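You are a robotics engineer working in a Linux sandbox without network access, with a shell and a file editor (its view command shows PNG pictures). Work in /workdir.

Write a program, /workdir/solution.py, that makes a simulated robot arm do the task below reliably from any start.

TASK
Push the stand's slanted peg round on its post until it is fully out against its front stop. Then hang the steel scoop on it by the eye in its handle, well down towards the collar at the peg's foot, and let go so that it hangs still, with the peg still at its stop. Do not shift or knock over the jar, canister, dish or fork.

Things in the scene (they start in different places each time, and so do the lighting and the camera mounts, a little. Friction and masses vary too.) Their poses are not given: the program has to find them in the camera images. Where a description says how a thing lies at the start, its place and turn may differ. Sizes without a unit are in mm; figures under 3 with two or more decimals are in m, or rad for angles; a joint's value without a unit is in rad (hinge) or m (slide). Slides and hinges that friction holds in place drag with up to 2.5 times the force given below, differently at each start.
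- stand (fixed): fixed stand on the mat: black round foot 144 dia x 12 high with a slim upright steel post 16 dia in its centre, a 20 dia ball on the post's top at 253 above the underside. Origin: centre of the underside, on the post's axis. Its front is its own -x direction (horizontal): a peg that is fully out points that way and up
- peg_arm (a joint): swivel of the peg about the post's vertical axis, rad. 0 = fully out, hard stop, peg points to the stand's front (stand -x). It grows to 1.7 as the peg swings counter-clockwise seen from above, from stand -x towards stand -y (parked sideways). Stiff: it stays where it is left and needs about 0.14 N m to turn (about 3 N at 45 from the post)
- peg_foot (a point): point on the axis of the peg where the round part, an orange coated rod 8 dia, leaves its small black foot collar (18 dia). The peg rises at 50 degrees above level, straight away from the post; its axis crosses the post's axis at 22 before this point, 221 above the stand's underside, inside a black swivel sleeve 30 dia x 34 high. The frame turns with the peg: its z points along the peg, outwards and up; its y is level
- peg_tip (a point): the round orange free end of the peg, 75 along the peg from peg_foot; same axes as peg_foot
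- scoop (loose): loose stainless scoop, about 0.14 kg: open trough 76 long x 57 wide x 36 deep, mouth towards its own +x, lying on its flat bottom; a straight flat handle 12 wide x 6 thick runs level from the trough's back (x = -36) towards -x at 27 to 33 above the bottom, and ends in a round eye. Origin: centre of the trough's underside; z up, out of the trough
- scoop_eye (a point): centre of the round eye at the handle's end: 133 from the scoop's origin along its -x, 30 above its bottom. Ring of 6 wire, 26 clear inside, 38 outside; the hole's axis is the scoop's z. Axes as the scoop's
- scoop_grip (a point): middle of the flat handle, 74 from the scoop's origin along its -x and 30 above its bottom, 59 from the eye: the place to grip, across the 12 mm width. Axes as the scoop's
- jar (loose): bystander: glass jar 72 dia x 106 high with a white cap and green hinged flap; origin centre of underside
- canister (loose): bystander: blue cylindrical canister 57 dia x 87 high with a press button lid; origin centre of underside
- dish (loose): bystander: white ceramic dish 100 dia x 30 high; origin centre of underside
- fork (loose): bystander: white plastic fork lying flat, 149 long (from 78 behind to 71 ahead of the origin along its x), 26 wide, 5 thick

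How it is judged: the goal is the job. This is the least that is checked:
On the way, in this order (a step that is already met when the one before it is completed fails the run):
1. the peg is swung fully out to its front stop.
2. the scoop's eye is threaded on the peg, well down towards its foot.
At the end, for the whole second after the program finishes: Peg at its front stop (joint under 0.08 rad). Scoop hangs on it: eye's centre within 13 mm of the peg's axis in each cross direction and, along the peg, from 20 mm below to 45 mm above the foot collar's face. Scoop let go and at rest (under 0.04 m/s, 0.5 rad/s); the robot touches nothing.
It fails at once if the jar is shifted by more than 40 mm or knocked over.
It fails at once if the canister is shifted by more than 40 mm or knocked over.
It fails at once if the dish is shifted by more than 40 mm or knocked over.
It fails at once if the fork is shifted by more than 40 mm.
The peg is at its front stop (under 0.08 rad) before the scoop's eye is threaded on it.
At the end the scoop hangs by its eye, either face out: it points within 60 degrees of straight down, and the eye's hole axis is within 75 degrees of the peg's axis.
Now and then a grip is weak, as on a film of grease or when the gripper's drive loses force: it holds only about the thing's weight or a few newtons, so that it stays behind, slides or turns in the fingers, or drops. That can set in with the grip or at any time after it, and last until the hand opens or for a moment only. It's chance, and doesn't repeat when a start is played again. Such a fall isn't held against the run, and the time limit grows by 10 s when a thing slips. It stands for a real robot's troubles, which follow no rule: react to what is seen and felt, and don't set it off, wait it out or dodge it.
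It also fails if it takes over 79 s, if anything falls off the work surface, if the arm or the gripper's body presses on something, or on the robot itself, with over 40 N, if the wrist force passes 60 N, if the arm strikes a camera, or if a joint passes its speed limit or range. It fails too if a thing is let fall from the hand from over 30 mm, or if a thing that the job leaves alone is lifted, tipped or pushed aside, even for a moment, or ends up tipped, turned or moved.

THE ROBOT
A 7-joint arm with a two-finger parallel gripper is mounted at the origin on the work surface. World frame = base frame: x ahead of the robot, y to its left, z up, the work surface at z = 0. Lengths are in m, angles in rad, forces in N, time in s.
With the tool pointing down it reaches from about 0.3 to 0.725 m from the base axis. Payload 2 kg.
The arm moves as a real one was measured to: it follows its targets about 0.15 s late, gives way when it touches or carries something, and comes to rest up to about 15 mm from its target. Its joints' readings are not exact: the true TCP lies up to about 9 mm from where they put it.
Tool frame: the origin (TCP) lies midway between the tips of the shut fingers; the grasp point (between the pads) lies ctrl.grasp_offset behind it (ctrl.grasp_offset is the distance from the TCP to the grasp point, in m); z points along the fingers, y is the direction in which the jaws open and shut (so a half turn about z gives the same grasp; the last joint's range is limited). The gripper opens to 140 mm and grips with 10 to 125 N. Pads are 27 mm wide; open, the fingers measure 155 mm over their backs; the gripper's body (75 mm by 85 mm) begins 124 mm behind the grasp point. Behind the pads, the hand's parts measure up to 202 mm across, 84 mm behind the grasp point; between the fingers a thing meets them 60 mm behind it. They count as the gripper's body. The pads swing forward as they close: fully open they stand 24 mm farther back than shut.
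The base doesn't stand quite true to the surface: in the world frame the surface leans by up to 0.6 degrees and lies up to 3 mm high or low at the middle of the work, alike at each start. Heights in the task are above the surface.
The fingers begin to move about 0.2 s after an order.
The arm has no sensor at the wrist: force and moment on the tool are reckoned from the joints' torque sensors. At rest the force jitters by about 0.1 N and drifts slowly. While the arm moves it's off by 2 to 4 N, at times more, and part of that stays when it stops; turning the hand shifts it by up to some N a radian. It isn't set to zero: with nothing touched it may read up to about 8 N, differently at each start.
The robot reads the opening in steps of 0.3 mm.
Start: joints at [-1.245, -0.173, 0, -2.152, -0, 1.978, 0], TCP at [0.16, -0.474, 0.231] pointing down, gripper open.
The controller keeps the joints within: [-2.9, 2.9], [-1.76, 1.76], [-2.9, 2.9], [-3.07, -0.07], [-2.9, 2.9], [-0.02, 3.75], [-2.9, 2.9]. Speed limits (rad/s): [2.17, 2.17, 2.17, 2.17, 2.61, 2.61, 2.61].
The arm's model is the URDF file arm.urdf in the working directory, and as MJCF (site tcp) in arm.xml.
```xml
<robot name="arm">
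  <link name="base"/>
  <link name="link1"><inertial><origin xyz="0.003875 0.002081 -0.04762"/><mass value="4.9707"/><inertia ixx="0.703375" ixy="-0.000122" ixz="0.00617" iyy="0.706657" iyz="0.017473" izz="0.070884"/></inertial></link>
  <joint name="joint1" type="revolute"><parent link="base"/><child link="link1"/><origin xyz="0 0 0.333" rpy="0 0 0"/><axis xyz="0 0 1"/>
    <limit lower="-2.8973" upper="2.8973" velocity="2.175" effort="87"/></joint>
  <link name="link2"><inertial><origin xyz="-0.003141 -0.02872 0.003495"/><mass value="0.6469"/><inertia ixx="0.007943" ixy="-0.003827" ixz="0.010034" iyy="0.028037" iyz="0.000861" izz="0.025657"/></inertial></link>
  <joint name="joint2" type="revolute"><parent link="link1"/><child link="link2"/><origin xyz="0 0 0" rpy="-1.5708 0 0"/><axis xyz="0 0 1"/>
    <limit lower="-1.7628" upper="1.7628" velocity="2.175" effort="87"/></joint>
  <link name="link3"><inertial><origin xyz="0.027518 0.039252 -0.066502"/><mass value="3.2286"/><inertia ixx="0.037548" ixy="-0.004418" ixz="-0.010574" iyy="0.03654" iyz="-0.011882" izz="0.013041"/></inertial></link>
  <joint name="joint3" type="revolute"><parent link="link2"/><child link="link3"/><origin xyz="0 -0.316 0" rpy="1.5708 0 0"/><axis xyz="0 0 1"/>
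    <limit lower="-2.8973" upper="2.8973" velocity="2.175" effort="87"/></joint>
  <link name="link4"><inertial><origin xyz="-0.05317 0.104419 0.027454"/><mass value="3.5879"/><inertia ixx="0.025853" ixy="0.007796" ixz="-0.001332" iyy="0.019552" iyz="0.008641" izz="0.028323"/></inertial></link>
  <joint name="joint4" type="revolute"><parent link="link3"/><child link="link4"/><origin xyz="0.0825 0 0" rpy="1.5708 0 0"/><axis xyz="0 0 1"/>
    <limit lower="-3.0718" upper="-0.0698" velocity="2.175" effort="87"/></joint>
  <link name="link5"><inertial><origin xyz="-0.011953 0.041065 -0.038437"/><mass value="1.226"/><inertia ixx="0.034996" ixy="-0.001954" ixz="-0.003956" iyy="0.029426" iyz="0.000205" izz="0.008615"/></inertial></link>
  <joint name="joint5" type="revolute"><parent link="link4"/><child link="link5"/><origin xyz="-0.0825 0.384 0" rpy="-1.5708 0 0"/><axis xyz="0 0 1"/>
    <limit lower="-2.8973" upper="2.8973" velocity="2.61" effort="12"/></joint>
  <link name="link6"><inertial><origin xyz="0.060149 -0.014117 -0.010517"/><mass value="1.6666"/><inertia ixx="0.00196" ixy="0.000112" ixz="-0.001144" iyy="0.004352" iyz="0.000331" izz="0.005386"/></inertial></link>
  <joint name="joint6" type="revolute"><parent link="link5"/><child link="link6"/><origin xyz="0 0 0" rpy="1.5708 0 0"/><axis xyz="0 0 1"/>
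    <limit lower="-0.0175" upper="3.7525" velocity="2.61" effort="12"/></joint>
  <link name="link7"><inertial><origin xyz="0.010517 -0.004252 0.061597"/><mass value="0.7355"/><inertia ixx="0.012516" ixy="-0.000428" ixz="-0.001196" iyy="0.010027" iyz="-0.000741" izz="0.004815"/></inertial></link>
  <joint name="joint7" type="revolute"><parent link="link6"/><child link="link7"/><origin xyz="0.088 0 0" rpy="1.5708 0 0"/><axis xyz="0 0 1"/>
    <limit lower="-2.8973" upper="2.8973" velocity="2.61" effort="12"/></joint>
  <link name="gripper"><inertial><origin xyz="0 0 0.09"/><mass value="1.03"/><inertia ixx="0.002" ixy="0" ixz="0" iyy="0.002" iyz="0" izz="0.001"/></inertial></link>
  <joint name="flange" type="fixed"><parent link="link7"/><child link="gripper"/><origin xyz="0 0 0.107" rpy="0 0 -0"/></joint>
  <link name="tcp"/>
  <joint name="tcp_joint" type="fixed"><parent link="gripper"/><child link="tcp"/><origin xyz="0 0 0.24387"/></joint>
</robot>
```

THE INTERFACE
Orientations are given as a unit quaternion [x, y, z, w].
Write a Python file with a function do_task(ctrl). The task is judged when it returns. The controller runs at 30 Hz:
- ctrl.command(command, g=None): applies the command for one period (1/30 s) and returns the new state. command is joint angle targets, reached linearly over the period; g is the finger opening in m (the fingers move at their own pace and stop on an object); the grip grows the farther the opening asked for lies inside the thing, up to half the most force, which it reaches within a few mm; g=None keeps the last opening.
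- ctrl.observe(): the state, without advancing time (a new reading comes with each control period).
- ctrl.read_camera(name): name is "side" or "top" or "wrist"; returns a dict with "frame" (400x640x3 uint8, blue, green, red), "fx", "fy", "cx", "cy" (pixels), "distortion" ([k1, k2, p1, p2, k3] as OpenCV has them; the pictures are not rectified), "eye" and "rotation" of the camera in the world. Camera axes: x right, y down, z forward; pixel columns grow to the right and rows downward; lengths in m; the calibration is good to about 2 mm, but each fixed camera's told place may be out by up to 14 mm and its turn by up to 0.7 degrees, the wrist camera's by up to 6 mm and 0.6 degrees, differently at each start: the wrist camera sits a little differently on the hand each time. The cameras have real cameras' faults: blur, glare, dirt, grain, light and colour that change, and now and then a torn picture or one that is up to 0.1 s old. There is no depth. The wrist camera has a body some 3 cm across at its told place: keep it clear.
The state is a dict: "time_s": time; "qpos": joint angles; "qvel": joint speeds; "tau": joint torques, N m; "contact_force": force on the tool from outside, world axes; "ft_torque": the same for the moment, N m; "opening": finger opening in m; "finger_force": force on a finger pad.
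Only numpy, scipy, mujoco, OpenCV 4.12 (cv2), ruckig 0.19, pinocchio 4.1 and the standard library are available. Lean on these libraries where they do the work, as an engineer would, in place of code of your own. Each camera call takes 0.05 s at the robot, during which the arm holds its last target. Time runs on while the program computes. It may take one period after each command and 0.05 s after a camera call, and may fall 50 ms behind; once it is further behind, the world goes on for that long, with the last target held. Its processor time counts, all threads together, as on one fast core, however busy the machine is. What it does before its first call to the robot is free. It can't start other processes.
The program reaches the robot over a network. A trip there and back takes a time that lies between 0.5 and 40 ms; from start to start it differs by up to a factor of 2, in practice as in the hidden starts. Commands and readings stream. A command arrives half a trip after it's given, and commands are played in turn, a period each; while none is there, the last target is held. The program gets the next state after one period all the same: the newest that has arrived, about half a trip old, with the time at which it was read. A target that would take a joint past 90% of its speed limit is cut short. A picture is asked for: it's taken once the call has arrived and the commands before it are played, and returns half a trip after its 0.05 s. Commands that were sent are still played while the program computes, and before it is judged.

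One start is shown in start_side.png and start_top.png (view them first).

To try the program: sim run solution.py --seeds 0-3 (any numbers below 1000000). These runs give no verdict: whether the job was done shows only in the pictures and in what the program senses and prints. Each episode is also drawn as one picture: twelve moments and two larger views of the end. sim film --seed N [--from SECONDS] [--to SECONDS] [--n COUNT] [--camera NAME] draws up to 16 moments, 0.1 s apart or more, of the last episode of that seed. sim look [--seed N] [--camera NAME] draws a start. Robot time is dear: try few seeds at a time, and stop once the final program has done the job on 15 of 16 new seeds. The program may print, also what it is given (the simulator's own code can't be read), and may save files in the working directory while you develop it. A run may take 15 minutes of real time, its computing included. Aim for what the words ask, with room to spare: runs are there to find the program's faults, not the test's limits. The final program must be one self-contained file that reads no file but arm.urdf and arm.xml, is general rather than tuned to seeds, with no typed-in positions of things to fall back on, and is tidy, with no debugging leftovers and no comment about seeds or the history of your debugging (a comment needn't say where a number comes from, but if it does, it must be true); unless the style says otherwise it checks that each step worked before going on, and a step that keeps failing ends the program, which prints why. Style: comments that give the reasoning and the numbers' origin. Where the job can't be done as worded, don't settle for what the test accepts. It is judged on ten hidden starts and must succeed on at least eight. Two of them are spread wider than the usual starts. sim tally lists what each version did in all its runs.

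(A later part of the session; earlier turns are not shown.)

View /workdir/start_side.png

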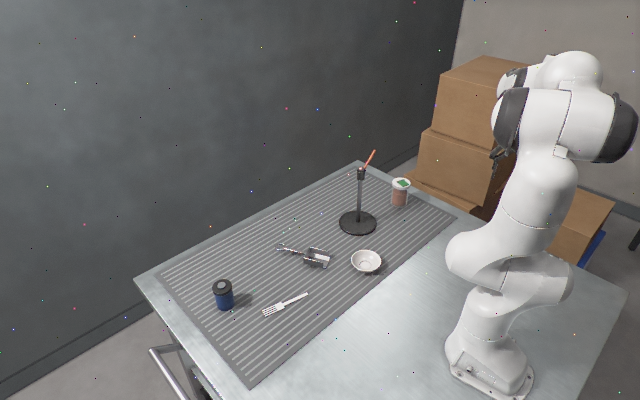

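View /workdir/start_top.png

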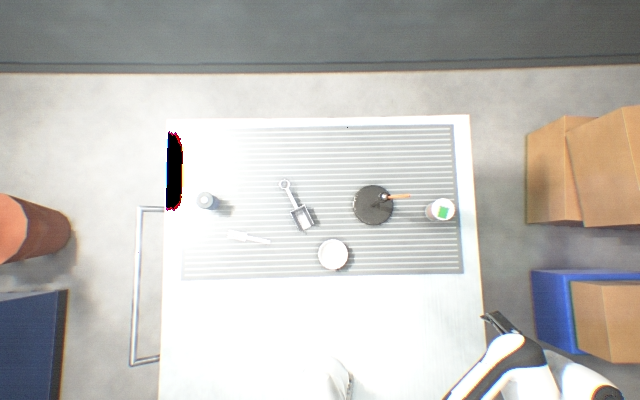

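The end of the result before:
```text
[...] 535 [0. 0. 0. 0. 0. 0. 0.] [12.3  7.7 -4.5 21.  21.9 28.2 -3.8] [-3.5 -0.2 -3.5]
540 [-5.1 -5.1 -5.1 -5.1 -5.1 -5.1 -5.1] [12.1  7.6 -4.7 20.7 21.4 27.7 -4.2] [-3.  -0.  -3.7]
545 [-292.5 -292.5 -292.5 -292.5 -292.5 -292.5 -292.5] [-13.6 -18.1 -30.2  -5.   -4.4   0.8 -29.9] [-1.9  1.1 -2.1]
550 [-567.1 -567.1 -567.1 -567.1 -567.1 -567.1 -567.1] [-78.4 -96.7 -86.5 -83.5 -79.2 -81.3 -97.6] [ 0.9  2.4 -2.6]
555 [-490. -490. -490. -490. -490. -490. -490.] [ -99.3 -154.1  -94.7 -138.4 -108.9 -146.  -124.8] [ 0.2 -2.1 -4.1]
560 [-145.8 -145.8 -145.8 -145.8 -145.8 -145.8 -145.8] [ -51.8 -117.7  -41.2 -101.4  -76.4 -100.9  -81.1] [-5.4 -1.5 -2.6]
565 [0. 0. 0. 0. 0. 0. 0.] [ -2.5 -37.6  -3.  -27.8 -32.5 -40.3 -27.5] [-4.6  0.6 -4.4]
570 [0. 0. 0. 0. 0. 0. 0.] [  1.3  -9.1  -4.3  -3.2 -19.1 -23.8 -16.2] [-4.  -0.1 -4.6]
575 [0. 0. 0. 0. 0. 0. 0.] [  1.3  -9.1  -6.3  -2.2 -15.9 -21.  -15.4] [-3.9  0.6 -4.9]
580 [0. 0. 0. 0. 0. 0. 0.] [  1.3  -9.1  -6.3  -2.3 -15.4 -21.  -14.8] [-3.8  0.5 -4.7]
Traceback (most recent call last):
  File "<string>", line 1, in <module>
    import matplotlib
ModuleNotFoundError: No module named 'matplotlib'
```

```bash
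cd /workdir; cat > vis.py <<'E'
import cv2,numpy as np,pickle,time
from scipy.spatial.transform import Rotation
from scipy.optimize import least_squares, minimize
class View:
    def __init__(s,shots):
        c=shots[-1]
        s.image=np.median([k['frame'] for k in shots],axis=0).astype('f4')
        s.eye=np.array(c['eye']); s.R=Rotation.from_quat(c['rotation']).as_matrix()
        s.f=np.array([c['fx'],c['fy']]); s.c=np.array([c['cx'],c['cy']]); s.d=c['distortion']
    def project(s,P):
        X=(P-s.eye)@s.R; z=np.maximum(X[...,2],1e-3); x=X[...,0]/z;y=X[...,1]/z
        k1,k2,p1,p2,k3=s.d; r=np.minimum(x*x+y*y,1.2); g=1+r*(k1+r*(k2+r*k3))
        return np.stack([x*g+2*p1*x*y+p2*(r+2*x*x),y*g+p1*(r+2*y*y)+2*p2*x*y],-1)*s.f+s.c
def field(gray,sig,floor=1.0):
    g=cv2.GaussianBlur(np.log(gray+.15*np.median(gray)+2),(0,0),sig)
    gx=cv2.Scharr(g,-1,1,0);gy=cv2.Scharr(g,-1,0,1); m=gx*gx+gy*gy
    n=m+floor*np.median(m)*4+1e-6
    return np.dstack([(gx*gx-gy*gy)/n,2*gx*gy/n])
def line(a,b,n):
    a,b=np.array(a,float),np.array(b,float); u=(np.arange(n)+.5)/n
    return np.hstack([a+u[:,None]*(b-a),np.tile((b-a)/np.linalg.norm(b-a),(n,1))])
def circ(r,n,gap=0):
    a=np.linspace(gap,2*np.pi-gap,n,endpoint=False)
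    return np.c_[-133+r*np.cos(a),r*np.sin(a),a*0+30,-np.sin(a),np.cos(a),a*0]
RING=np.vstack([circ(19,28,.4),circ(13,24)])
HANDLE=np.vstack([line((-112,y,31),(-40,y,31),20) for y in(-6,6)])
TROUGH=np.vstack([line((-38,y,35),(38,y,35),16) for y in(-28.5,28.5)]+[line((-38,-28,35),(-38,28,35),12),line((38,-16,1),(38,16,1),8)])
M=np.vstack([RING,HANDLE,TROUGH]);M[:,:3]/=1000
def plan(v,z,step,x0=.25,x1=.85,y0=-.55,y1=.55):
    X,Y=np.meshgrid(np.arange(x0,x1,step),np.arange(y0,y1,step))
    P=np.dstack([X,Y,X*0+z]); uv=v.project(P).astype('f4')
    return cv2.remap(v.image,uv,None,cv2.INTER_LINEAR,borderMode=cv2.BORDER_REPLICATE),P
def find_scoop(v,step=.003):
    im,P=plan(v,.03,step); F=field(im.mean(2),.6); F-=cv2.GaussianBlur(F,(0,0),.02/step)
    h=int(.11/step); Fp=cv2.copyMakeBorder(F,h,h,h,h,cv2.BORDER_CONSTANT)
    best=np.full(F.shape[:2],-9,'f4');arg=best*0
    for a in np.radians(np.arange(0,360,4)):
        R=Rotation.from_euler('z',a).as_matrix(); p=(M[:,:3]+[.057,0,0])@R.T/step+h; t=M[:,3:]@R.T; th=2*np.arctan2(t[:,1],t[:,0])
        T=np.zeros((2*h+1,2*h+1,2),'f4'); np.add.at(T,(np.rint(p[:,1]).astype(int),np.rint(p[:,0]).astype(int)),-np.c_[np.cos(th),np.sin(th)]/len(p))
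        s=cv2.matchTemplate(Fp,T,cv2.TM_CCORR); k=s>best; best[k]=s[k];arg[k]=a
    out=[]
    for k in range(2):
        i=np.unravel_index(best.argmax(),best.shape); out.append((best[i],*P[i][:2],arg[i])); best[np.linalg.norm(P-P[i],axis=2)<.05]=-9
    return np.array(out)
def orange(im):
    b,g,r=cv2.split(im); return (r-.5*(g+b))/(r+g+b+.5*np.median(im[::4,::4])+5)
def find_stand(v,step=.004):
    im,P=plan(v,.012,step); g=np.log(cv2.GaussianBlur(im.mean(2),(0,0),.8)+5); gx=cv2.Scharr(g,-1,1,0);gy=cv2.Scharr(g,-1,0,1); m=np.hypot(gx,gy); n=m+2*np.median(m)
    h=int(.08/step); Y,X=np.mgrid[-h:h+1,-h:h+1]*step; r=np.hypot(X,Y)+1e-9; w=np.exp(-.5*((r-.072)/.003)**2);w/=w.sum()
    s=cv2.filter2D(gx/n,-1,w*X/r)+cv2.filter2D(gy/n,-1,w*Y/r)
    out=[]
    for k in range(2):
        i=np.unravel_index(s.argmax(),s.shape); out.append((s[i],*P[i][:2])); s[np.linalg.norm(P-P[i],axis=2)<.05]=-9
    return np.array(out)
if __name__=='__main__':
    np.set_printoptions(precision=3,suppress=True,linewidth=200)
    for i in range(1,33):
        L=pickle.load(open(f'd/a{i}.pkl','rb'))[0]
        for v in [View([c for c in L if c['name']=='top'])]+([View(L[-3:])] if i<9 else []):
            t=time.time(); a=find_scoop(v); t=time.time()-t; b=find_stand(v); print(i,a[0],round(a[1,0],2),'|',b[0],round(b[1,0],2),round(t,2))
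E
OMP_NUM_THREADS=1 python3 vis.py
```

```text
1 [0.455 0.637 0.098 3.002] 0.29 | [ 0.626  0.63  -0.11 ] 0.3 3.77
1 [0.345 0.406 0.446 3.142] 0.3 | [ 0.515  0.646 -0.154] 0.32 3.69
2 [ 0.471  0.586 -0.073  2.932] 0.29 | [0.521 0.67  0.178] 0.26 3.69
2 [ 0.376  0.574 -0.088  2.932] 0.3 | [0.368 0.662 0.166] 0.29 3.7
3 [0.569 0.589 0.014 2.793] 0.32 | [ 0.667  0.514 -0.114] 0.33 3.7
3 [0.55  0.595 0.008 2.723] 0.37 | [ 0.594  0.514 -0.118] 0.36 3.67
4 [ 0.431  0.58  -0.073  2.932] 0.3 | [0.628 0.642 0.15 ] 0.24 3.66
4 [ 0.312  0.586 -0.088  2.932] 0.28 | [0.338 0.65  0.134] 0.29 3.65
5 [0.445 0.634 0.071 2.513] 0.26 | [ 0.64   0.634 -0.206] 0.28 3.65
5 [0.371 0.637 0.059 2.443] 0.26 | [ 0.39   0.626 -0.222] 0.28 3.69
6 [ 0.475  0.622 -0.184  3.142] 0.28 | [0.579 0.574 0.15 ] 0.22 3.66
6 [ 0.373  0.628 -0.199  3.142] 0.33 | [0.534 0.586 0.142] 0.26 3.7
7 [0.462 0.649 0.125 3.142] 0.27 | [ 0.587  0.498 -0.094] 0.31 3.73
7 [0.34  0.652 0.116 3.072] 0.33 | [ 0.536  0.498 -0.106] 0.33 3.73
8 [ 0.528  0.592 -0.265  2.723] 0.3 | [0.658 0.482 0.142] 0.34 3.69
8 [ 0.505  0.595 -0.277  2.723] 0.33 | [0.563 0.49  0.138] 0.35 3.7
9 [0.469 0.64  0.197 3.63 ] 0.27 | [ 0.62   0.522 -0.022] 0.32 3.71
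10 [ 0.417  0.583 -0.235  3.072] 0.31 | [0.593 0.55  0.114] 0.32 3.91
11 [ 0.445  0.595 -0.208  2.443] 0.27 | [0.539 0.646 0.138] 0.23 3.81
12 [0.55  0.541 0.23  2.583] 0.26 | [ 0.553  0.558 -0.198] 0.25 3.8
13 [0.627 0.625 0.053 2.793] 0.33 | [ 0.561  0.618 -0.138] 0.31 3.73
14 [0.46  0.571 0.251 3.56 ] 0.31 | [ 0.557  0.534 -0.102] 0.25 3.73
15 [ 0.505  0.586 -0.136  2.793] 0.3 | [0.594 0.534 0.146] 0.36 3.72
16 [0.383 0.547 0.278 3.91 ] 0.33 | [ 0.588  0.682 -0.074] 0.36 3.7
17 [ 0.439  0.574 -0.025  3.491] 0.34 | [0.529 0.522 0.19 ] 0.36 3.71
18 [0.422 0.565 0.149 3.351] 0.27 | [ 0.569  0.662 -0.21 ] 0.26 3.67
19 [0.591 0.556 0.113 3.281] 0.33 | [ 0.556  0.594 -0.086] 0.32 3.71
20 [0.557 0.538 0.14  3.491] 0.29 | [ 0.545  0.61  -0.142] 0.28 3.68
21 [ 0.424  0.628 -0.217  2.443] 0.26 | [0.477 0.646 0.118] 0.28 3.67
22 [0.518 0.61  0.059 3.491] 0.31 | [ 0.579  0.662 -0.086] 0.29 3.67
23 [ 0.484  0.565 -0.166  3.002] 0.32 | [0.654 0.582 0.198] 0.33 3.7
24 [0.612 0.574 0.2   2.653] 0.3 | [ 0.643  0.51  -0.222] 0.3 3.69
25 [ 0.468  0.493 -0.256  3.072] 0.33 | [0.619 0.562 0.026] 0.32 3.7
26 [ 0.358  0.622 -0.19   2.513] 0.25 | [0.601 0.602 0.19 ] 0.24 3.67
27 [0.529 0.622 0.218 2.723] 0.32 | [ 0.539  0.602 -0.198] 0.31 3.66
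28 [ 0.565  0.577 -0.211  3.421] 0.27 | [0.628 0.638 0.102] 0.28 3.66
29 [ 0.529  0.595 -0.169  3.211] 0.3 | [0.579 0.446 0.162] 0.31 3.69
30 [ 0.569  0.565 -0.19   2.653] 0.29 | [0.652 0.51  0.106] 0.27 3.66
31 [0.512 0.568 0.104 2.932] 0.28 | [ 0.609  0.67  -0.134] 0.31 3.74
32 [0.543 0.592 0.215 3.072] 0.33 | [ 0.556  0.698 -0.074] 0.26 3.75
```

```bash
cd /workdir; cat > solution.py <<'E'
"""Swing the stand's peg out to its stop, then hang the scoop on it by its eye.

The top camera finds the stand and the scoop roughly; the wrist camera measures each from close by.
The scoop is gripped with the wrist camera on the side of its eye, so that one picture shows both
the eye and the peg, and the errors of the joints' readings and of the camera's mount cancel.

Units are m, rad, N and s. A pose is a 4x4 matrix. The scoop's pose is that of its eye: x towards
the trough, z along the hole.
"""
import itertools
from collections import deque

import cv2
import mujoco
import numpy as np
from scipy import fft, ndimage
from scipy.interpolate import CubicSpline
from scipy.optimize import least_squares
from scipy.spatial.transform import Rotation

cv2.setNumThreads(1)
RNG = np.random.default_rng(0)
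DT = 1 / 30
UP = np.array([0.0, 0.0, 1.0])

# Sizes from the task's description.
FOOT_RADIUS, FOOT_HEIGHT = 0.072, 0.012
PIVOT_HEIGHT = 0.221        # where the peg's axis crosses the post's
PEG_SLOPE = np.radians(50)
PEG_START, PEG_LENGTH, PEG_RADIUS = 0.022, 0.075, 0.004
PEG_TRAVEL = 1.7
EYE_HEIGHT, EYE_TO_GRIP = 0.030, 0.059
TALLEST_BYSTANDER = 0.106


class StepFailed(Exception):
    """A step's check showed that it did not work."""


def pose(xyz=(0, 0, 0), yaw=0.0, pitch=0.0, roll=0.0):
    T = np.eye(4)
    T[:3, :3] = Rotation.from_euler("ZYX", [yaw, pitch, roll]).as_matrix()
    T[:3, 3] = xyz
    return T


def shifted(T, offset):
    """The pose moved by an offset in world axes."""
    return pose(offset) @ T


def apply(T, points):
    return points @ T[:3, :3].T + T[:3, 3]


def heading(angle):
    return np.array([np.cos(angle), np.sin(angle), 0.0])


def wrap(angle):
    return (angle + np.pi) % (2 * np.pi) - np.pi


class Peg:
    """The peg, given by its pivot on the post's axis and the compass angle in which it points."""

    def __init__(self, pivot, azimuth):
        self.pivot, self.azimuth = np.array(pivot, float), azimuth
        self.axis = np.cos(PEG_SLOPE) * heading(azimuth) + np.sin(PEG_SLOPE) * UP
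        self.side = heading(azimuth + np.pi / 2)    # away from the stop
        self.above = np.cross(self.axis, self.side)

    def at(self, along):
        """The point on the axis this far out from the collar's face."""
        return self.pivot + np.multiply.outer(PEG_START + np.asarray(along), self.axis)

    def spheres(self):
        """The stand as rows of (x, y, z, radius): post, sleeve, ball and peg."""
        post = [(*(self.pivot - d * UP), 0.012) for d in np.arange(0.02, 0.21, 0.02)]
        head = [(*self.pivot, 0.02), (*(self.pivot + 0.03 * UP), 0.012)]
        return np.array(post + head + [(*p, 0.008) for p in self.at(np.linspace(0, 0.072, 6))])


# ---------------------------------------------------------------------------------- kinematics

MODEL = mujoco.MjModel.from_xml_path("arm.xml")
DATA = mujoco.MjData(MODEL)
Q_LOW, Q_HIGH = MODEL.jnt_range.T.copy()
SPEED_LIMIT = np.array([2.17] * 4 + [2.61] * 3)
# Plans keep off the joints' ends by more than the tracking error. The elbow keeps off farther:
# folded, it brings the wrist to the shoulder, and stretched, it is singular.
PLAN_LOW = Q_LOW + [0.1, 0.1, 0.1, 0.2, 0.08, 0.9, 0.06]
PLAN_HIGH = Q_HIGH - [0.1, 0.1, 0.1, 0.6, 0.08, 0.1, 0.06]

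# Spheres round the arm, as (body, x, y, z, radius); generous guesses from the pictures.
TRUNK = [("world", 0, 0, 0.08, 0.11), ("world", 0, 0, 0.2, 0.08), ("link2", 0, 0, 0.05, 0.075),
         ("link2", 0, 0, -0.05, 0.075), ("link2", 0, -0.1, 0, 0.07), ("link2", 0, -0.2, 0, 0.065)]
WRIST = [("link5", 0, 0.07, -0.1, 0.05), ("link5", 0, 0.07, 0, 0.06), ("link5", 0, 0, 0, 0.065),
         ("link7", 0, 0, -0.03, 0.055), ("link7", 0, 0, 0.06, 0.06), ("link7", 0.04, 0.04, 0.08, 0.04)]
# The same for the hand when it is no more than half open, in the tool frame; the last is the camera.
HAND = np.array([(0, 0, -0.01, 0.02), (0, 0, -0.045, 0.03), (0, 0.04, -0.095, 0.035),
                 (0, -0.04, -0.095, 0.035), (0, 0, -0.16, 0.055), (0, 0, -0.22, 0.05),
                 (-0.072, -0.013, -0.225, 0.03)])
SCOOP_SPHERES = np.array([(0, 0, 0, 0.019), (0.035, 0, 0, 0.01), (0.08, 0, 0, 0.01),
                          (0.115, 0, -0.012, 0.036), (0.152, 0, -0.012, 0.036)])
ARM_BODIES = [MODEL.body(s[0]).id for s in TRUNK + WRIST]
ARM_SPHERES = np.array([s[1:] for s in TRUNK + WRIST], float)


def fk(q):
    DATA.qpos[:] = q
    mujoco.mj_kinematics(MODEL, DATA)
    T = np.eye(4)
    T[:3, :3], T[:3, 3] = DATA.site_xmat[0].reshape(3, 3), DATA.site_xpos[0]
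    return T


def ik(target, near, ease=0.0):
    """Joint angles close to `near` that put the tool at `target`, or None.

    `ease` weighs a wish for 0.3 rad of further room at the joints' ends.
    """
    weight = np.array([1000.0] * 3 + [300.0] * 3)   # to mm, with angles taken on a 0.3 m lever

    def excess(q, room):
        return q - np.clip(q, PLAN_LOW + room, PLAN_HIGH - room)

    def residual(q):
        T = fk(q)
        turn = cv2.Rodrigues(T[:3, :3] @ target[:3, :3].T)[0].ravel()
        return np.concatenate([weight * np.concatenate([T[:3, 3] - target[:3, 3], turn]),
                               2 * (q - near), 300 * excess(q, 0), ease * excess(q, 0.3)])

    def jacobian(q):
        fk(q)
        mujoco.mj_comPos(MODEL, DATA)
        J = np.zeros((6, 7))
        mujoco.mj_jacSite(MODEL, DATA, J[:3], J[3:], 0)
        return np.vstack([weight[:, None] * J, 2 * np.eye(7), np.diag(300.0 * (excess(q, 0) != 0)),
                          np.diag(ease * (excess(q, 0.3) != 0))])

    fit = least_squares(residual, near, jacobian, method="lm", x_scale=1.0, ftol=1e-4, max_nfev=50)
    return fit.x if np.linalg.norm(fit.fun[:6]) < 0.7 else None


def follow(targets, q):
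    """Joint angles for a row of nearby tool poses, from q on, or None if they need a jump."""
    path = [q]
    for target in targets:
        q = ik(target, q)
        if q is None or np.abs(q - path[-1]).max() > 0.6:
            return None
        path.append(q)
    return np.array(path)


def gap(a, b):
    """The least distance between two sets of spheres."""
    return (np.linalg.norm(a[:, None, :3] - b[:, :3], axis=2) - a[:, 3:] - b[:, 3]).min()


def clearance(q, stand, held=None):
    """Room between the hand (with the scoop at `held` in the tool frame) and the stand or the
    arm's own trunk, and the height of the hand's lowest point."""
    T = fk(q)
    arm = ARM_SPHERES.copy()
    arm[:, :3] = DATA.xpos[ARM_BODIES] + np.einsum(
        "nij,nj->ni", DATA.xmat[ARM_BODIES].reshape(-1, 3, 3), arm[:, :3])
    parts = [arm[len(TRUNK):], np.c_[apply(T, HAND[:, :3]), HAND[:, 3]]]
    if held is not None:
        parts.append(np.c_[apply(T @ held, SCOOP_SPHERES[:, :3]), SCOOP_SPHERES[:, 3]])
    moving = np.vstack(parts)
    return gap(moving, np.vstack([stand, arm[:len(TRUNK)]])), (moving[:, 2] - moving[:, 3]).min()


def plan_transit(start, goal, stand, held=None):
    """A joint path that clears the stand and passes above the bystanders.

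    It is the straight line if that will do, else the first of ever more bent Bezier curves that
    does. Near its ends a path need be no clearer than the ends themselves.
    """
    u = np.linspace(0, 1, 25)[:, None]
    wanted = np.array([0.05, TALLEST_BYSTANDER + 0.035])
    short = [np.maximum(wanted - clearance(q, stand, held), 0) for q in (start, goal)]
    needed = wanted - 0.005 - np.maximum(short[0] * np.minimum(1, 2 - 3 * u).clip(0),
                                         short[1] * np.minimum(1, 3 * u - 1).clip(0))
    order = np.argsort(np.abs(u[:, 0] - 0.5))
    for bend in np.linspace(0, 1.0, 600):
        a, b = (np.clip(start + f * (goal - start) + bend * RNG.normal(size=7), PLAN_LOW, PLAN_HIGH)
                for f in (1 / 3, 2 / 3))
        path = (1 - u) ** 3 * start + 3 * u * (1 - u) * ((1 - u) * a + u * b) + u ** 3 * goal
        if all(np.all(clearance(path[i], stand, held) >= needed[i]) for i in order):
            return path
    raise StepFailed("no clear way for the arm")


# -------------------------------------------------------------------------------------- motion

class Robot:
    """Moves the arm along joint paths and takes pictures."""

    # Each joint's lag (s) and friction dead band (rad), measured on slow ramps to and fro.
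    LAG = np.array([0.13, 0.23, 0.13, 0.25, 0.18, 0.18, 0.18])
    DEAD_BAND = np.array([0.006, 0.016, 0.005, 0.017, 0.014, 0.014, 0.014])

    def __init__(self, ctrl):
        self.ctrl = ctrl
        self.state = ctrl.observe()
        self.q = np.array(self.state["qpos"])   # where the plan has the joints now
        self.home = self.q.copy()
        self.target = self.q.copy()             # what was last sent to the controller
        self.trim = np.zeros(7)
        self.recent = deque([self.q] * 2, maxlen=2)
        self.opening = None

    def tool(self):
        return fk(self.state["qpos"])

    def force(self):
        return np.array(self.state["contact_force"])

    def send(self):
        self.state = self.ctrl.command(self.target, self.opening)

    def step(self, q, soft=False):
        """Track the plan for one period: lag and friction are fed forward, and feedback takes out
        the rest. A soft step has no feedback, so that the arm gives way to what it touches."""
        speed = (q - self.q) / DT
        error = 0.0 if soft else np.mean(self.recent, axis=0) - self.state["qpos"]
        # Errors at speed come from inertia and timing, so they are not learnt.
        if np.abs(speed).max() < 0.5:
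            self.trim = np.clip(self.trim + 3.0 * DT * error, -0.04, 0.04)
        target = (q + self.LAG * speed + self.DEAD_BAND * np.tanh((speed + 5 * error) / 0.025)
                  + 0.6 * error + self.trim)
        most = 0.8 * SPEED_LIMIT * DT
        self.target = np.clip(np.clip(target, self.target - most, self.target + most),
                              Q_LOW + 0.01, Q_HIGH - 0.01)
        self.q = q
        self.recent.append(q)
        self.send()

    def wait(self, seconds):
        for _ in range(round(seconds / DT)):
            self.send()

    def settle(self, tolerance=0.003, timeout=0.8):
        """Close in on the plan's end, then rest for longer than a picture can be old (0.1 s)."""
        goal = fk(self.q)[:3, 3]
        for i in range(round(timeout / DT)):
            self.step(self.q)
            if (i >= 3 and np.linalg.norm(self.tool()[:3, 3] - goal) < tolerance
                    and np.abs(self.state["qvel"]).max() < 0.04):
                break
        self.wait(0.13)

    def run(self, path, speed=0.5, stop=None, soft=False):
        """Play a joint path with a minimum-jerk profile, at about `speed` (m/s) on average at most.
        Returns True if `stop()` ended it early."""
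        n = len(path) - 1
        travel = np.linalg.norm(np.diff([fk(q)[:3, 3] for q in path], axis=0), axis=1).sum()
        turn = n * (np.abs(np.diff(path, axis=0)) / SPEED_LIMIT).max()
        # The profile's peak rate is 1.875 times its mean; this keeps it under 65 % of the limits.
        duration = max(travel / speed, 2.9 * turn, 0.35 + 1.6 * np.sqrt(turn), 0.4)
        u = np.linspace(0, 1, round(duration / DT) + 1)[1:]
        for q in CubicSpline(np.linspace(0, 1, n + 1), path)(u ** 3 * (10 - 15 * u + 6 * u ** 2)):
            self.step(q, soft)
            if stop is not None and stop():
                return True
        return False

    def line(self, goal, speed=0.2, **options):
        """Move the tool straight to a pose."""
        start = fk(self.q)
        turn = Rotation.from_matrix(goal[:3, :3] @ start[:3, :3].T).as_rotvec()
        targets = []
        for u in np.linspace(0, 1, 7)[1:]:
            T = start + u * (goal - start)
            T[:3, :3] = Rotation.from_rotvec(u * turn).as_matrix() @ start[:3, :3]
            targets.append(T)
        path = follow(targets, self.q)
        if path is None:
            raise StepFailed("a straight move is out of the arm's reach")
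        return self.run(path, speed, **options)

    def transit(self, goal, stand, held=None, **options):
        return self.run(plan_transit(self.q, goal, stand, held), **options)

    def look(self, camera="wrist"):
        return View([self.ctrl.read_camera(camera) for _ in range(3)])


# -------------------------------------------------------------------------------------- vision

class View:
    """A camera's picture and calibration. The median of three frames drops a torn one."""

    def __init__(self, shots):
        a, b, c = (shot["frame"] for shot in shots)
        self.image = np.maximum(np.minimum(a, b), np.minimum(np.maximum(a, b), c)).astype("f4")
        shot = shots[-1]
        self.eye = np.array(shot["eye"])
        self.axes = Rotation.from_quat(shot["rotation"]).as_matrix()
        self.focal = np.array([shot["fx"], shot["fy"]])
        self.centre = np.array([shot["cx"], shot["cy"]])
        self.distortion = shot["distortion"]

    def project(self, points):
        """OpenCV's lens model, written out because cv2.projectPoints is too slow for the searches."""
        local = (points - self.eye) @ self.axes
        depth = np.maximum(local[..., 2], 1e-3)
        x, y = local[..., 0] / depth, local[..., 1] / depth
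        k1, k2, p1, p2, k3 = self.distortion
        r2 = np.minimum(x * x + y * y, 1.2)
        gain = 1 + r2 * (k1 + r2 * (k2 + r2 * k3))
        return np.stack([x * gain + 2 * p1 * x * y + p2 * (r2 + 2 * x * x),
                         y * gain + p1 * (r2 + 2 * y * y) + 2 * p2 * x * y], -1) * self.focal + self.centre

    def grey(self):
        """Log brightness, in which edges look the same whatever the exposure."""
        grey = cv2.cvtColor(self.image, cv2.COLOR_BGR2GRAY)
        return np.log(grey + 0.15 * np.median(grey[::4, ::4]) + 2)

    def orange(self):
        """How much redder than green and blue each pixel is, as a share of its brightness."""
        b, g, r = cv2.split(cv2.GaussianBlur(self.image, (0, 0), 0.7))
        total = r + g + b
        orange = (r - 0.5 * (g + b)) / (total + 0.3 * np.median(total[::4, ::4]) + 5)
        return orange - np.median(orange[::4, ::4])

    def level_map(self, channel, height, centre, half_size, step):
        """A channel resampled on a level plane (x along the columns), and the plane's points."""
        x, y = np.meshgrid(*(c + np.arange(-h, h, step) for c, h in zip(centre, half_size)))
        points = np.dstack([x, y, np.full_like(x, height)])
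        pixels = self.project(points).astype("f4")
        return cv2.remap(channel, pixels, None, cv2.INTER_LINEAR, borderMode=cv2.BORDER_REPLICATE), points


def sample(channel, pixels):
    return ndimage.map_coordinates(channel, [pixels[..., 1], pixels[..., 0]], order=1)


def gradient(grey, blur):
    smooth = cv2.GaussianBlur(grey, (0, 0), blur)
    return cv2.Scharr(smooth, -1, 1, 0) + 1j * cv2.Scharr(smooth, -1, 0, 1)


def edge_field(grey, blur, floor=4.0):
    """Edge directions as complex numbers of twice the angle, of size 0 to 1. Doubling drops the
    sign of the contrast, which on shiny steel changes with the light."""
    g = gradient(grey, blur)
    power = np.abs(g) ** 2
    return g * g / (power + floor * np.median(power[::3, ::3]) + 1e-6)


def scoop_outline():
    """Points on the scoop's edges, as rows of position and tangent: (ring and handle, trough)."""
    def line(a, b, n):
        a, b = np.array(a) / 1000, np.array(b) / 1000
        return np.c_[np.linspace(a, b, n), np.tile((b - a) / np.linalg.norm(b - a), (n, 1))]

    def circle(radius, n, skip):
        a = np.linspace(skip, 2 * np.pi - skip, n)
        return np.c_[radius * np.cos(a), radius * np.sin(a), 0 * a, -np.sin(a), np.cos(a), 0 * a]

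    ring = [circle(0.019, 28, 0.45), circle(0.013, 24, 0.13)]
    handle = [line((22, y, 1), (92, y, 1), 20) for y in (-6, 6)]
    trough = [line((97, y, 5), (169, y, 5), 16) for y in (-28.5, 28.5)]
    trough += [line((95, -26, 5), (95, 26, 5), 12), line((171, -14, -29), (171, 14, -29), 8)]
    return np.vstack(ring + handle + trough)


OUTLINE = scoop_outline()
# What the wrist camera sees of a held scoop: the ring, and the handle up to the fingers.
OUTLINE_HELD = OUTLINE[OUTLINE[:, 0] < 0.042]
WORK_CENTRE, WORK_HALF_SIZE = (0.55, 0.0), (0.33, 0.55)    # the table ahead of the robot


def find_stand(view):
    """The peg, roughly, from the top camera: a dark disc, and the orange streak that leaves its post."""
    step = 0.004
    grey, points = view.level_map(view.grey(), FOOT_HEIGHT, WORK_CENTRE, WORK_HALF_SIZE, step)
    g = gradient(grey, 0.8)
    g /= np.abs(g) + 2 * np.median(np.abs(g)) + 1e-6
    y, x = np.mgrid[-20:21, -20:21] * step
    rim = np.exp(-0.5 * ((np.hypot(x, y) - FOOT_RADIUS) / 0.003) ** 2)
    rim /= rim.sum() * FOOT_RADIUS
    score = cv2.filter2D(g.real.copy(), -1, rim * x) + cv2.filter2D(g.imag.copy(), -1, rim * y)
    centre = points[np.unravel_index(score.argmax(), score.shape)]
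    pegs = [Peg([*centre[:2], PIVOT_HEIGHT], a) for a in np.radians(np.arange(0, 360, 3))]
    orange = cv2.GaussianBlur(view.orange(), (0, 0), 1.0)
    streak = sample(orange, view.project(np.array([p.at(np.linspace(0.01, 0.07, 9)) for p in pegs])))
    streak = np.sqrt(streak.clip(0)).mean(axis=1) ** 2
    if score.max() < 0.3 or streak.max() < 0.01:
        raise StepFailed("the top camera does not show the stand")
    return pegs[streak.argmax()]


def find_scoop(view, yaws, centre=WORK_CENTRE, half_size=WORK_HALF_SIZE, step=0.003):
    """The best match of the outline to a scoop that lies level, as (pose, score)."""
    grey, points = view.level_map(view.grey(), EYE_HEIGHT, centre, half_size, step)
    field = edge_field(grey, 0.6)
    # The mat's stripes lend every place the same direction; taking off the local mean cancels it.
    field -= ndimage.uniform_filter(field, round(0.06 / step))
    shape = [fft.next_fast_len(n + round(0.18 / step)) for n in field.shape]
    spectrum = fft.fft2(field.astype("c8"), shape)
    best = (None, -1.0)
    for yaw in yaws:
        spot = (OUTLINE[:, 0] + 1j * OUTLINE[:, 1]) * np.exp(1j * yaw) / step
        normal = (OUTLINE[:, 3] + 1j * OUTLINE[:, 4]) * 1j * np.exp(1j * yaw)
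        template = np.zeros(shape, "c8")
        np.add.at(template, (np.rint(spot.imag).astype(int), np.rint(spot.real).astype(int)), normal ** 2)
        score = fft.ifft2(spectrum * fft.fft2(template).conj()).real[:len(grey), :grey.shape[1]]
        peak = np.unravel_index(score.argmax(), score.shape)
        if score[peak] / len(OUTLINE) > best[1]:
            best = (pose(points[peak], yaw), score[peak] / len(OUTLINE))
    return best


def fit_scoop(view, guess, spread, outline=OUTLINE, about=(EYE_TO_GRIP, 0, 0)):
    """Refine the scoop's pose by the cross-entropy method; returns (pose, score from 0 to 1).

    `spread` is how far the guess may be out along and round the scoop's axes, turning `about` a point.
    """
    spread, grey = np.array(spread), view.grey()
    local = outline[:, :3] - about
    base = guess @ pose(about)

    def scores(field, moves):
        turns = Rotation.from_rotvec(moves[:, 3:]).as_matrix().transpose(0, 2, 1)
        a, b = (view.project(apply(base, p @ turns + moves[:, None, :3]))
                for p in (local, local + 0.001 * outline[:, 3:]))
        normal = (b - a) @ [1j, -1]
        return (sample(field, a) * (normal.conj() / np.abs(normal)) ** 2).real.mean(axis=1)

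    mean, cov = np.zeros(6), np.eye(6)
    for blur, rounds, count in ((1.6, 3, 500), (0.9, 5, 150)):
        field = edge_field(grey, blur, floor=10.0)
        for _ in range(rounds):
            draws = RNG.multivariate_normal(mean, cov, count)
            merit = scores(field, draws * spread) - 0.005 * (draws ** 2).sum(axis=1)
            elite = draws[np.argsort(merit)[-15:]]
            mean, cov = elite[-8:].mean(axis=0), 0.8 * np.cov(elite.T) + 0.2 * cov
    move = mean * spread
    T = pose(move[:3])
    T[:3, :3] = Rotation.from_rotvec(move[3:]).as_matrix()
    return base @ T @ pose(np.negative(about)), scores(field, move[None])[0]


def peg_pixels(view, peg, slack):
    """The pixels of the orange patch that lies within `slack` of where the peg is expected."""
    orange = view.orange()
    ends = view.project(peg.at([0, PEG_LENGTH]))
    scale = view.focal[0] / np.linalg.norm(peg.at(0.04) - view.eye)
    zone = np.zeros(orange.shape, "u1")
    cv2.line(zone, *np.rint(ends).astype(int).tolist(), 1, round(2 * scale * (slack + PEG_RADIUS)))
    # The patch is cut at half the height of its core; the peg covers at least its own cross-section.
    core = np.sort(orange[zone > 0])[::-1][:round(2 * (scale * PEG_RADIUS) ** 2)]
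    if not len(core) or core.mean() < 0.06:
        raise StepFailed("the wrist camera does not show the peg")
    mask = cv2.morphologyEx((orange > 0.5 * core.mean()).astype("u1"), cv2.MORPH_OPEN, np.ones((3, 3)))
    # Pieces that a glint or the ring has parted are joined for the choice of the patch.
    labels = cv2.connectedComponents(cv2.dilate(mask, np.ones((7, 7))))[1] * mask
    votes = np.bincount(labels.ravel(), (orange ** 2 * zone * mask).ravel())
    if votes.max() <= 0:
        raise StepFailed("the wrist camera does not show the peg")
    return np.argwhere(labels == votes.argmax())[:, ::-1]


def fit_peg(views, guess, spread, slack=0.02):
    """Fit the peg to its orange patch in one or more views; `spread` is how far the guess may be
    out in (x, y, z, azimuth). Model and patch are compared by how far each extends in 24 directions,
    which a glint or a thing across the middle does not change."""
    angles = np.linspace(0, 2 * np.pi, 24, endpoint=False)
    directions = np.array([np.cos(angles), np.sin(angles)])
    extents = [(peg_pixels(view, guess, slack) @ directions).max(axis=0) for view in views]

    def make(x):
        return Peg(guess.pivot + x[:3] * spread[:3], guess.azimuth + x[3] * spread[3])

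    def misfit(x):
        peg = make(x)
        foot = peg.at(0) + PEG_RADIUS * directions.T @ [peg.side, peg.above]
        tip = peg.at(PEG_LENGTH - PEG_RADIUS)
        rows = []
        for view, extent in zip(views, extents):
            radius = PEG_RADIUS * view.focal[0] / ((tip - view.eye) @ view.axes[:, 2])
            model = np.maximum((view.project(foot) @ directions).max(axis=0),
                               view.project(tip) @ directions + radius)
            rows.append(model + x[4] - extent)  # x[4]: blur swells the patch by a pixel or so
        return np.concatenate(rows)

    fit = least_squares(lambda x: np.r_[misfit(x), x], np.zeros(5), loss="soft_l1")
    error = np.median(np.abs(misfit(fit.x)))
    print("   peg fit", fit.x.round(2), round(error, 2), make(fit.x).pivot.round(4), round(make(fit.x).azimuth, 3))
    if error > 2.0:
        raise StepFailed(f"the orange patch does not fit the peg ({error:.1f} pixels out)")
    return make(fit.x)


# ------------------------------------------------------------------------------------- the peg

# The fingertips push at this distance from the post, between the collar (21 mm) and the tip (62 mm),
# and reach this far below the peg's axis there.
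PUSH_RADIUS, PUSH_DEPTH = 0.046, 0.02
# The peg drags with at most 2.5 x 0.14 N m, 7.6 N at that radius; the reading is up to 4 N out.
STOP_FORCE = 16.0


def push_pose(peg, azimuth, offset=(0, 0, 0)):
    """The shut fingers upright at a compass angle from the post, the camera leading clockwise.
    For a far stand the hand leans towards the robot, which lets the wrist stay within reach."""
    spot = peg.pivot + PUSH_RADIUS * (heading(azimuth) + np.tan(PEG_SLOPE) * UP)
    lean = np.interp(np.linalg.norm(peg.pivot[:2]), [0.55, 0.72], [0, 0.33])
    axis = heading(np.arctan2(peg.pivot[1], peg.pivot[0]) - np.pi / 2)
    T = pose(spot, azimuth + np.pi / 2, roll=np.pi)
    T[:3, :3] = Rotation.from_rotvec(lean * axis).as_matrix() @ T[:3, :3]
    return T @ pose(np.add(offset, (0, 0, PUSH_DEPTH)))


def peg_view_pose(peg, azimuth):
    """The camera, 72 mm ahead of the fingers, over the peg; the fingertips 45 mm above its tip."""
    return push_pose(peg, azimuth, (0.06, 0.01, -0.085))


def measure_peg(robot, peg, slack):
    robot.settle(0.01)
    return fit_peg([robot.look()], peg, np.array([slack, slack, 0.002, 0.3]), slack)


def swing_peg(robot, peg):
    """Push the peg clockwise until the stop is felt, and return it as it is then seen."""
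    robot.opening = 0.0
    view_pose = peg_view_pose(peg, peg.azimuth)
    bearing = np.arctan2(peg.pivot[1], peg.pivot[0])
    q = ik(view_pose, np.array([bearing, 0, 0, -1.6, 0, 1.7, wrap(bearing - peg.azimuth - np.pi / 2)]), 5)
    if q is None:
        raise StepFailed("the stand is out of reach")
    robot.transit(q, peg.spheres())
    peg = measure_peg(robot, peg, 0.04)

    # 0.75 rad is 31 mm beside the peg: half a pad's width, the rod, and 13 mm for errors.
    start = peg.azimuth + 0.75
    robot.line(push_pose(peg, start, (0.015, 0, -0.03)))
    robot.line(push_pose(peg, start), 0.1)
    robot.settle()
    unloaded = robot.force()
    angles = np.linspace(start, peg.azimuth - PEG_TRAVEL - 0.3, 20)
    path = follow([push_pose(peg, a) for a in angles[1:]], robot.q)
    if path is None:
        raise StepFailed("the peg's arc is out of reach")
    arc = CubicSpline(start - angles, path)
    forces = deque(maxlen=3)
    for turned in np.arange(0, start - angles[-1], 0.6 * DT):
        robot.step(arc(turned), soft=True)
        finger = apply(robot.tool(), np.array([0, 0, -PUSH_DEPTH])) - peg.pivot
        reached = np.arctan2(finger[1], finger[0])
        forces.append((robot.force() - unloaded) @ heading(reached + np.pi / 2))
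        if np.mean(forces) > STOP_FORCE:
            break
    else:
        raise StepFailed("the peg's stop was not felt")
    back = max(start - (peg.azimuth + wrap(reached - peg.azimuth)) - 0.25, 0)
    robot.run(arc(np.linspace(turned, back, 5)), 0.1, soft=True)

    # The force must have come from the peg: it has to lie just ahead of where the fingers stalled.
    expected = Peg(peg.pivot, reached - 0.38)
    robot.line(peg_view_pose(peg, expected.azimuth))
    seen = measure_peg(robot, expected, 0.025)
    if abs(wrap(seen.azimuth - expected.azimuth)) > 0.3:
        raise StepFailed("the fingers stalled on something other than the peg")
    print(f"peg swung {wrap(peg.azimuth - seen.azimuth):.2f} rad to its stop", round(wrap(seen.azimuth - expected.azimuth),2))
    return seen


# ----------------------------------------------------------------------------------- the scoop

GRIP_DEPTH = 0.015      # the handle lies this far behind the fingertips
HOVER = 0.13            # height over the grip for looking, and for leaving above the bystanders


def grip_pose(lean):
    """The tool in the scoop's frame, leaning over the eye. Every degree of lean is one that the
    hand need not tip up at the stand, where the arm is cramped."""
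    return pose((EYE_TO_GRIP, 0, 0), pitch=-lean, roll=np.pi) @ pose((0, 0, GRIP_DEPTH))


def plan_pick(scoop, stand, now):
    """The tool's pose in the scoop's frame, and the joints at the hover above it.

    The eye usually points away from the robot, so the last joint is near an end of its range
    and the elbow has to swing out to one side or the other.
    """
    bearing = np.arctan2(scoop[1, 3], scoop[0, 3])
    plans = []
    for lean, twist in sorted(itertools.product(np.radians([25, 18, 10, 0]), np.radians([0, 5, -5])),
                              key=lambda c: 3 * abs(c[1]) - c[0]):
        grip = pose((EYE_TO_GRIP, 0, 0), twist) @ pose((-EYE_TO_GRIP, 0, 0)) @ grip_pose(lean)
        T = scoop @ grip
        last = wrap(bearing - np.arctan2(T[1, 0], T[0, 0]))
        for q7, swing in itertools.product({last, last - np.sign(last) * 2 * np.pi * (abs(last) > 2.7)},
                                           (-0.5, 0.5)):
            # Solved 10 mm farther out, so that there is reach left for the close look's correction.
            q = ik(shifted(T, 0.01 * heading(bearing)),
                   np.array([bearing - 0.7 * swing, 0.7, swing, -1.6, 0, 1.9, np.clip(q7, -2.7, 2.7)]), 5)
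            path = None if q is None else follow([shifted(T, h * HOVER * UP) for h in (0, 0.5, 1)], q)
            if path is not None and min(clearance(q, stand)[0] for q in path) > 0.015:
                cost = np.abs(path[:, 2]).max() + 0.1 * np.abs(path[-1] - now).max()
                plans.append((cost, grip, path[-1]))
        if plans:
            return min(plans, key=lambda p: p[0])[1:]
    raise StepFailed("the scoop cannot be reached where it lies")


def measure_held(robot, view, held):
    """The scoop's pose in the tool frame, or None if it is no longer held as it was."""
    # A 12 mm handle between the pads keeps them that far apart.
    if not 0.008 < robot.state["opening"] < 0.017:
        return None
    tool = robot.tool()
    seen, score = fit_scoop(view, tool @ held, (0.003, 0.004, 0.002, 0, 0.05, 0.02), OUTLINE_HELD)
    seen = np.linalg.inv(tool) @ seen
    moved = (np.linalg.inv(held) @ seen)[:3, 3]
    print("   held", moved.round(4), round(score, 2), robot.state["opening"], robot.state["finger_force"])
    return seen if score > 0.3 and np.hypot(moved[0], moved[2]) < 0.01 else None


def pick_scoop(robot, scoop, peg):
    """Grip the handle and lift; returns the scoop's pose in the tool frame."""
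    stand = peg.spheres()
    grip, q = plan_pick(scoop, stand, robot.q)
    robot.opening = 0.07    # wide enough to see the trough between the fingers
    robot.transit(q, stand)
    robot.settle(0.01)
    view = robot.look()
    yaw = np.arctan2(scoop[1, 0], scoop[0, 0])
    middle = apply(scoop, np.array([0.07, 0, 0]))[:2]
    rough, s0 = find_scoop(view, yaw + np.radians(np.arange(-9, 10, 3)), middle, (0.14, 0.14), 0.002)
    seen, score = fit_scoop(view, rough, (0.003, 0.002, 0.004, 0, 0, 0.02))
    print("   scoop", scoop[:3, 3].round(4), rough[:3, 3].round(4), round(s0, 2), seen[:3, 3].round(4), round(score, 2), np.degrees(np.arcsin(grip[0,2])), q.round(2))
    if score < 0.25:
        raise StepFailed("the wrist camera does not show the scoop")
    robot.opening = 0.045
    robot.line(shifted(seen @ grip, 0.04 * UP))
    robot.line(seen @ grip, 0.08)
    robot.settle(0.002)
    held = np.linalg.inv(robot.tool()) @ seen
    robot.opening = 0.0
    robot.wait(0.7)
    robot.line(shifted(fk(robot.q), HOVER * UP))
    robot.settle(0.01)
    held = measure_held(robot, robot.look(), held)
    if held is None:
        raise StepFailed("the scoop is not held")
    return held


# Places of the eye's centre along the peg, from the collar's face.
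BEFORE_TIP = PEG_LENGTH + 0.025
THREADED = 0.028    # the ring's top, which leans towards the post, is still clear of the ball
SEATED = 0.016
SIDE_STEP = 0.05    # baseline between the two views that give the peg's distance


def plan_hang(peg, held, now):
    """The scoop's attitude for threading, and the joints for the first look at the peg.

    The scoop goes on in one attitude. Pitched 65 degrees its hole is 25 degrees off the peg, which
    leaves 7.5 mm of play, and it is 17 degrees from how it will hang. Where the arm is too cramped
    for that, the scoop is pitched less or comes a little from the side.
    """
    to_tool = np.linalg.inv(held)
    bearing = np.arctan2(peg.pivot[1], peg.pivot[0])
    stand = peg.spheres()
    starts = [np.array([bearing + s * q1, -0.6, s * q3, -2.6, s * q5, 2.8, s * q7])
              for s in (1, -1) for q1, q3, q5, q7 in ((-0.5, 0.5, 0.6, 2.5), (0, 0, 1.6, 1.5), (0, 0, 2.5, 0.5))]
    choices = sorted(((65 - pitch) / 8 + abs(turn) / 10, np.radians(pitch), np.radians(turn))
                     for pitch in (65, 60, 55) for turn in (0, 10, -10, 20, -20))
    best = (np.inf,)
    for penalty, pitch, turn in choices:
        if penalty + 1.0 > best[0]:
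            break
        attitude = pose(yaw=peg.azimuth + turn, pitch=pitch)
        spots = [*peg.at([SEATED, 0.06, BEFORE_TIP]), peg.at(BEFORE_TIP + 0.015) + SIDE_STEP * peg.side]
        targets = [shifted(attitude, spot) @ to_tool for spot in spots]
        for start in starts:
            q = ik(targets[0], start, 5)
            path = None if q is None else follow(targets[1:], q)
            if path is None or min(clearance(q, stand)[0] for q in path) < 0.01:
                continue
            room = np.minimum(path - PLAN_LOW, PLAN_HIGH - path).min()
            cost = (penalty + 0.3 * np.abs(path[-1] - now).max() + np.abs(np.diff(path, axis=0)).max()
                    + 15 * max(0.12 - room, 0))
            if cost < best[0]:
                best = (cost, attitude, path[-1], np.degrees([pitch, turn]), room)
    if len(best) == 1:
        raise StepFailed("the arm cannot bring the scoop to the peg")
    print("   hang", best[0], best[2].round(2), best[3:])
    return best[1:3]


def hang_scoop(robot, peg, held):
    attitude, q = plan_hang(peg, held, robot.q)

    def tool_for(spot):
        return shifted(attitude, spot) @ np.linalg.inv(held)

    robot.transit(q, peg.spheres(), held)
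    guess, views = peg, []
    for _ in range(4):
        robot.settle(0.0015 if views else 0.01)
        views.append(robot.look())
        held = measure_held(robot, views[-1], held)
        if held is None:
            raise StepFailed("the scoop is not held")
        peg = fit_peg(views, guess, np.array([0.008, 0.008, 0.008, 0.015]), 0.03)
        miss = np.cross((robot.tool() @ held)[:3, 3] - peg.pivot, peg.axis)
        print("   miss", miss.round(4), robot.state["time_s"])
        if len(views) > 1 and np.linalg.norm(miss) < 0.003:
            break
        robot.line(tool_for(peg.at(BEFORE_TIP)), 0.1)
    robot.line(tool_for(peg.at(THREADED)), 0.05)
    robot.settle()
    robot.look()
    robot.line(tool_for(peg.at(SEATED) - 0.006 * peg.above), 0.03)
    robot.settle()
    robot.look()
    robot.opening = 0.04
    robot.wait(1.0)
    robot.line(fk(robot.q) @ pose((0, 0, -0.05)), 0.1)
    for _ in range(12):
        robot.look()


def do_task(ctrl):
    robot = Robot(ctrl)
    try:
        top = robot.look("top")
        rough = find_stand(top)
        scoop, score = find_scoop(top, np.radians(np.arange(0, 360, 4)))
        print("top", rough.pivot, rough.azimuth, score, robot.state["time_s"])
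        peg = swing_peg(robot, rough)
        print(robot.state["time_s"])
        held = pick_scoop(robot, shifted(scoop, (peg.pivot - rough.pivot) * [1, 1, 0]), peg)
        print(robot.state["time_s"])
        hang_scoop(robot, peg, held)
    except StepFailed as failure:
        print("gave up:", failure)
E
cat > t_top.py <<'E'
import pickle,time,numpy as np
from solution import *
np.set_printoptions(precision=3,suppress=True,linewidth=200)
for i in range(1,33):
    L=[c for c in pickle.load(open(f'd/a{i}.pkl','rb'))[0] if c['name']=='top']
    t=time.process_time(); v=View((L+L)[:3]); p=find_stand(v); s,sc=find_scoop(v,np.radians(np.arange(0,360,4))); t1=time.process_time()-t
    b=np.arctan2(p.pivot[1],p.pivot[0]); r=np.hypot(*p.pivot[:2])
    print(i,'r%.2f az-b %.2f az %.2f'%(r,wrap(p.azimuth-b-np.pi),wrap(p.azimuth-np.pi)),s[:2,3],'%.2f t%.2f'%(sc,t1),end=' ')
    for dz in (-.3,.3):
      try:
        P=Peg(p.pivot,b+np.pi+dz); t=time.process_time()
        g,q=plan_pick(s,P.spheres(),np.array([0,0,0,-1.6,0,1.7,1.5])); t1=time.process_time()
        if dz<0: print(round(np.degrees(np.arcsin(g[0,2]))),q,'%.2f'%(t1-t))
        a,q2=plan_hang(P,np.linalg.inv(g),q); t2=time.process_time()
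        path=plan_transit(q,q2,P.spheres(),np.linalg.inv(g)); print('      t %.2f %.2f'%(t2-t1,time.process_time()-t2),np.abs(np.diff(path,axis=0)).max()*24)
      except StepFailed as e: print('FAIL',e)
E
OMP_NUM_THREADS=1 python3 t_top.py
```

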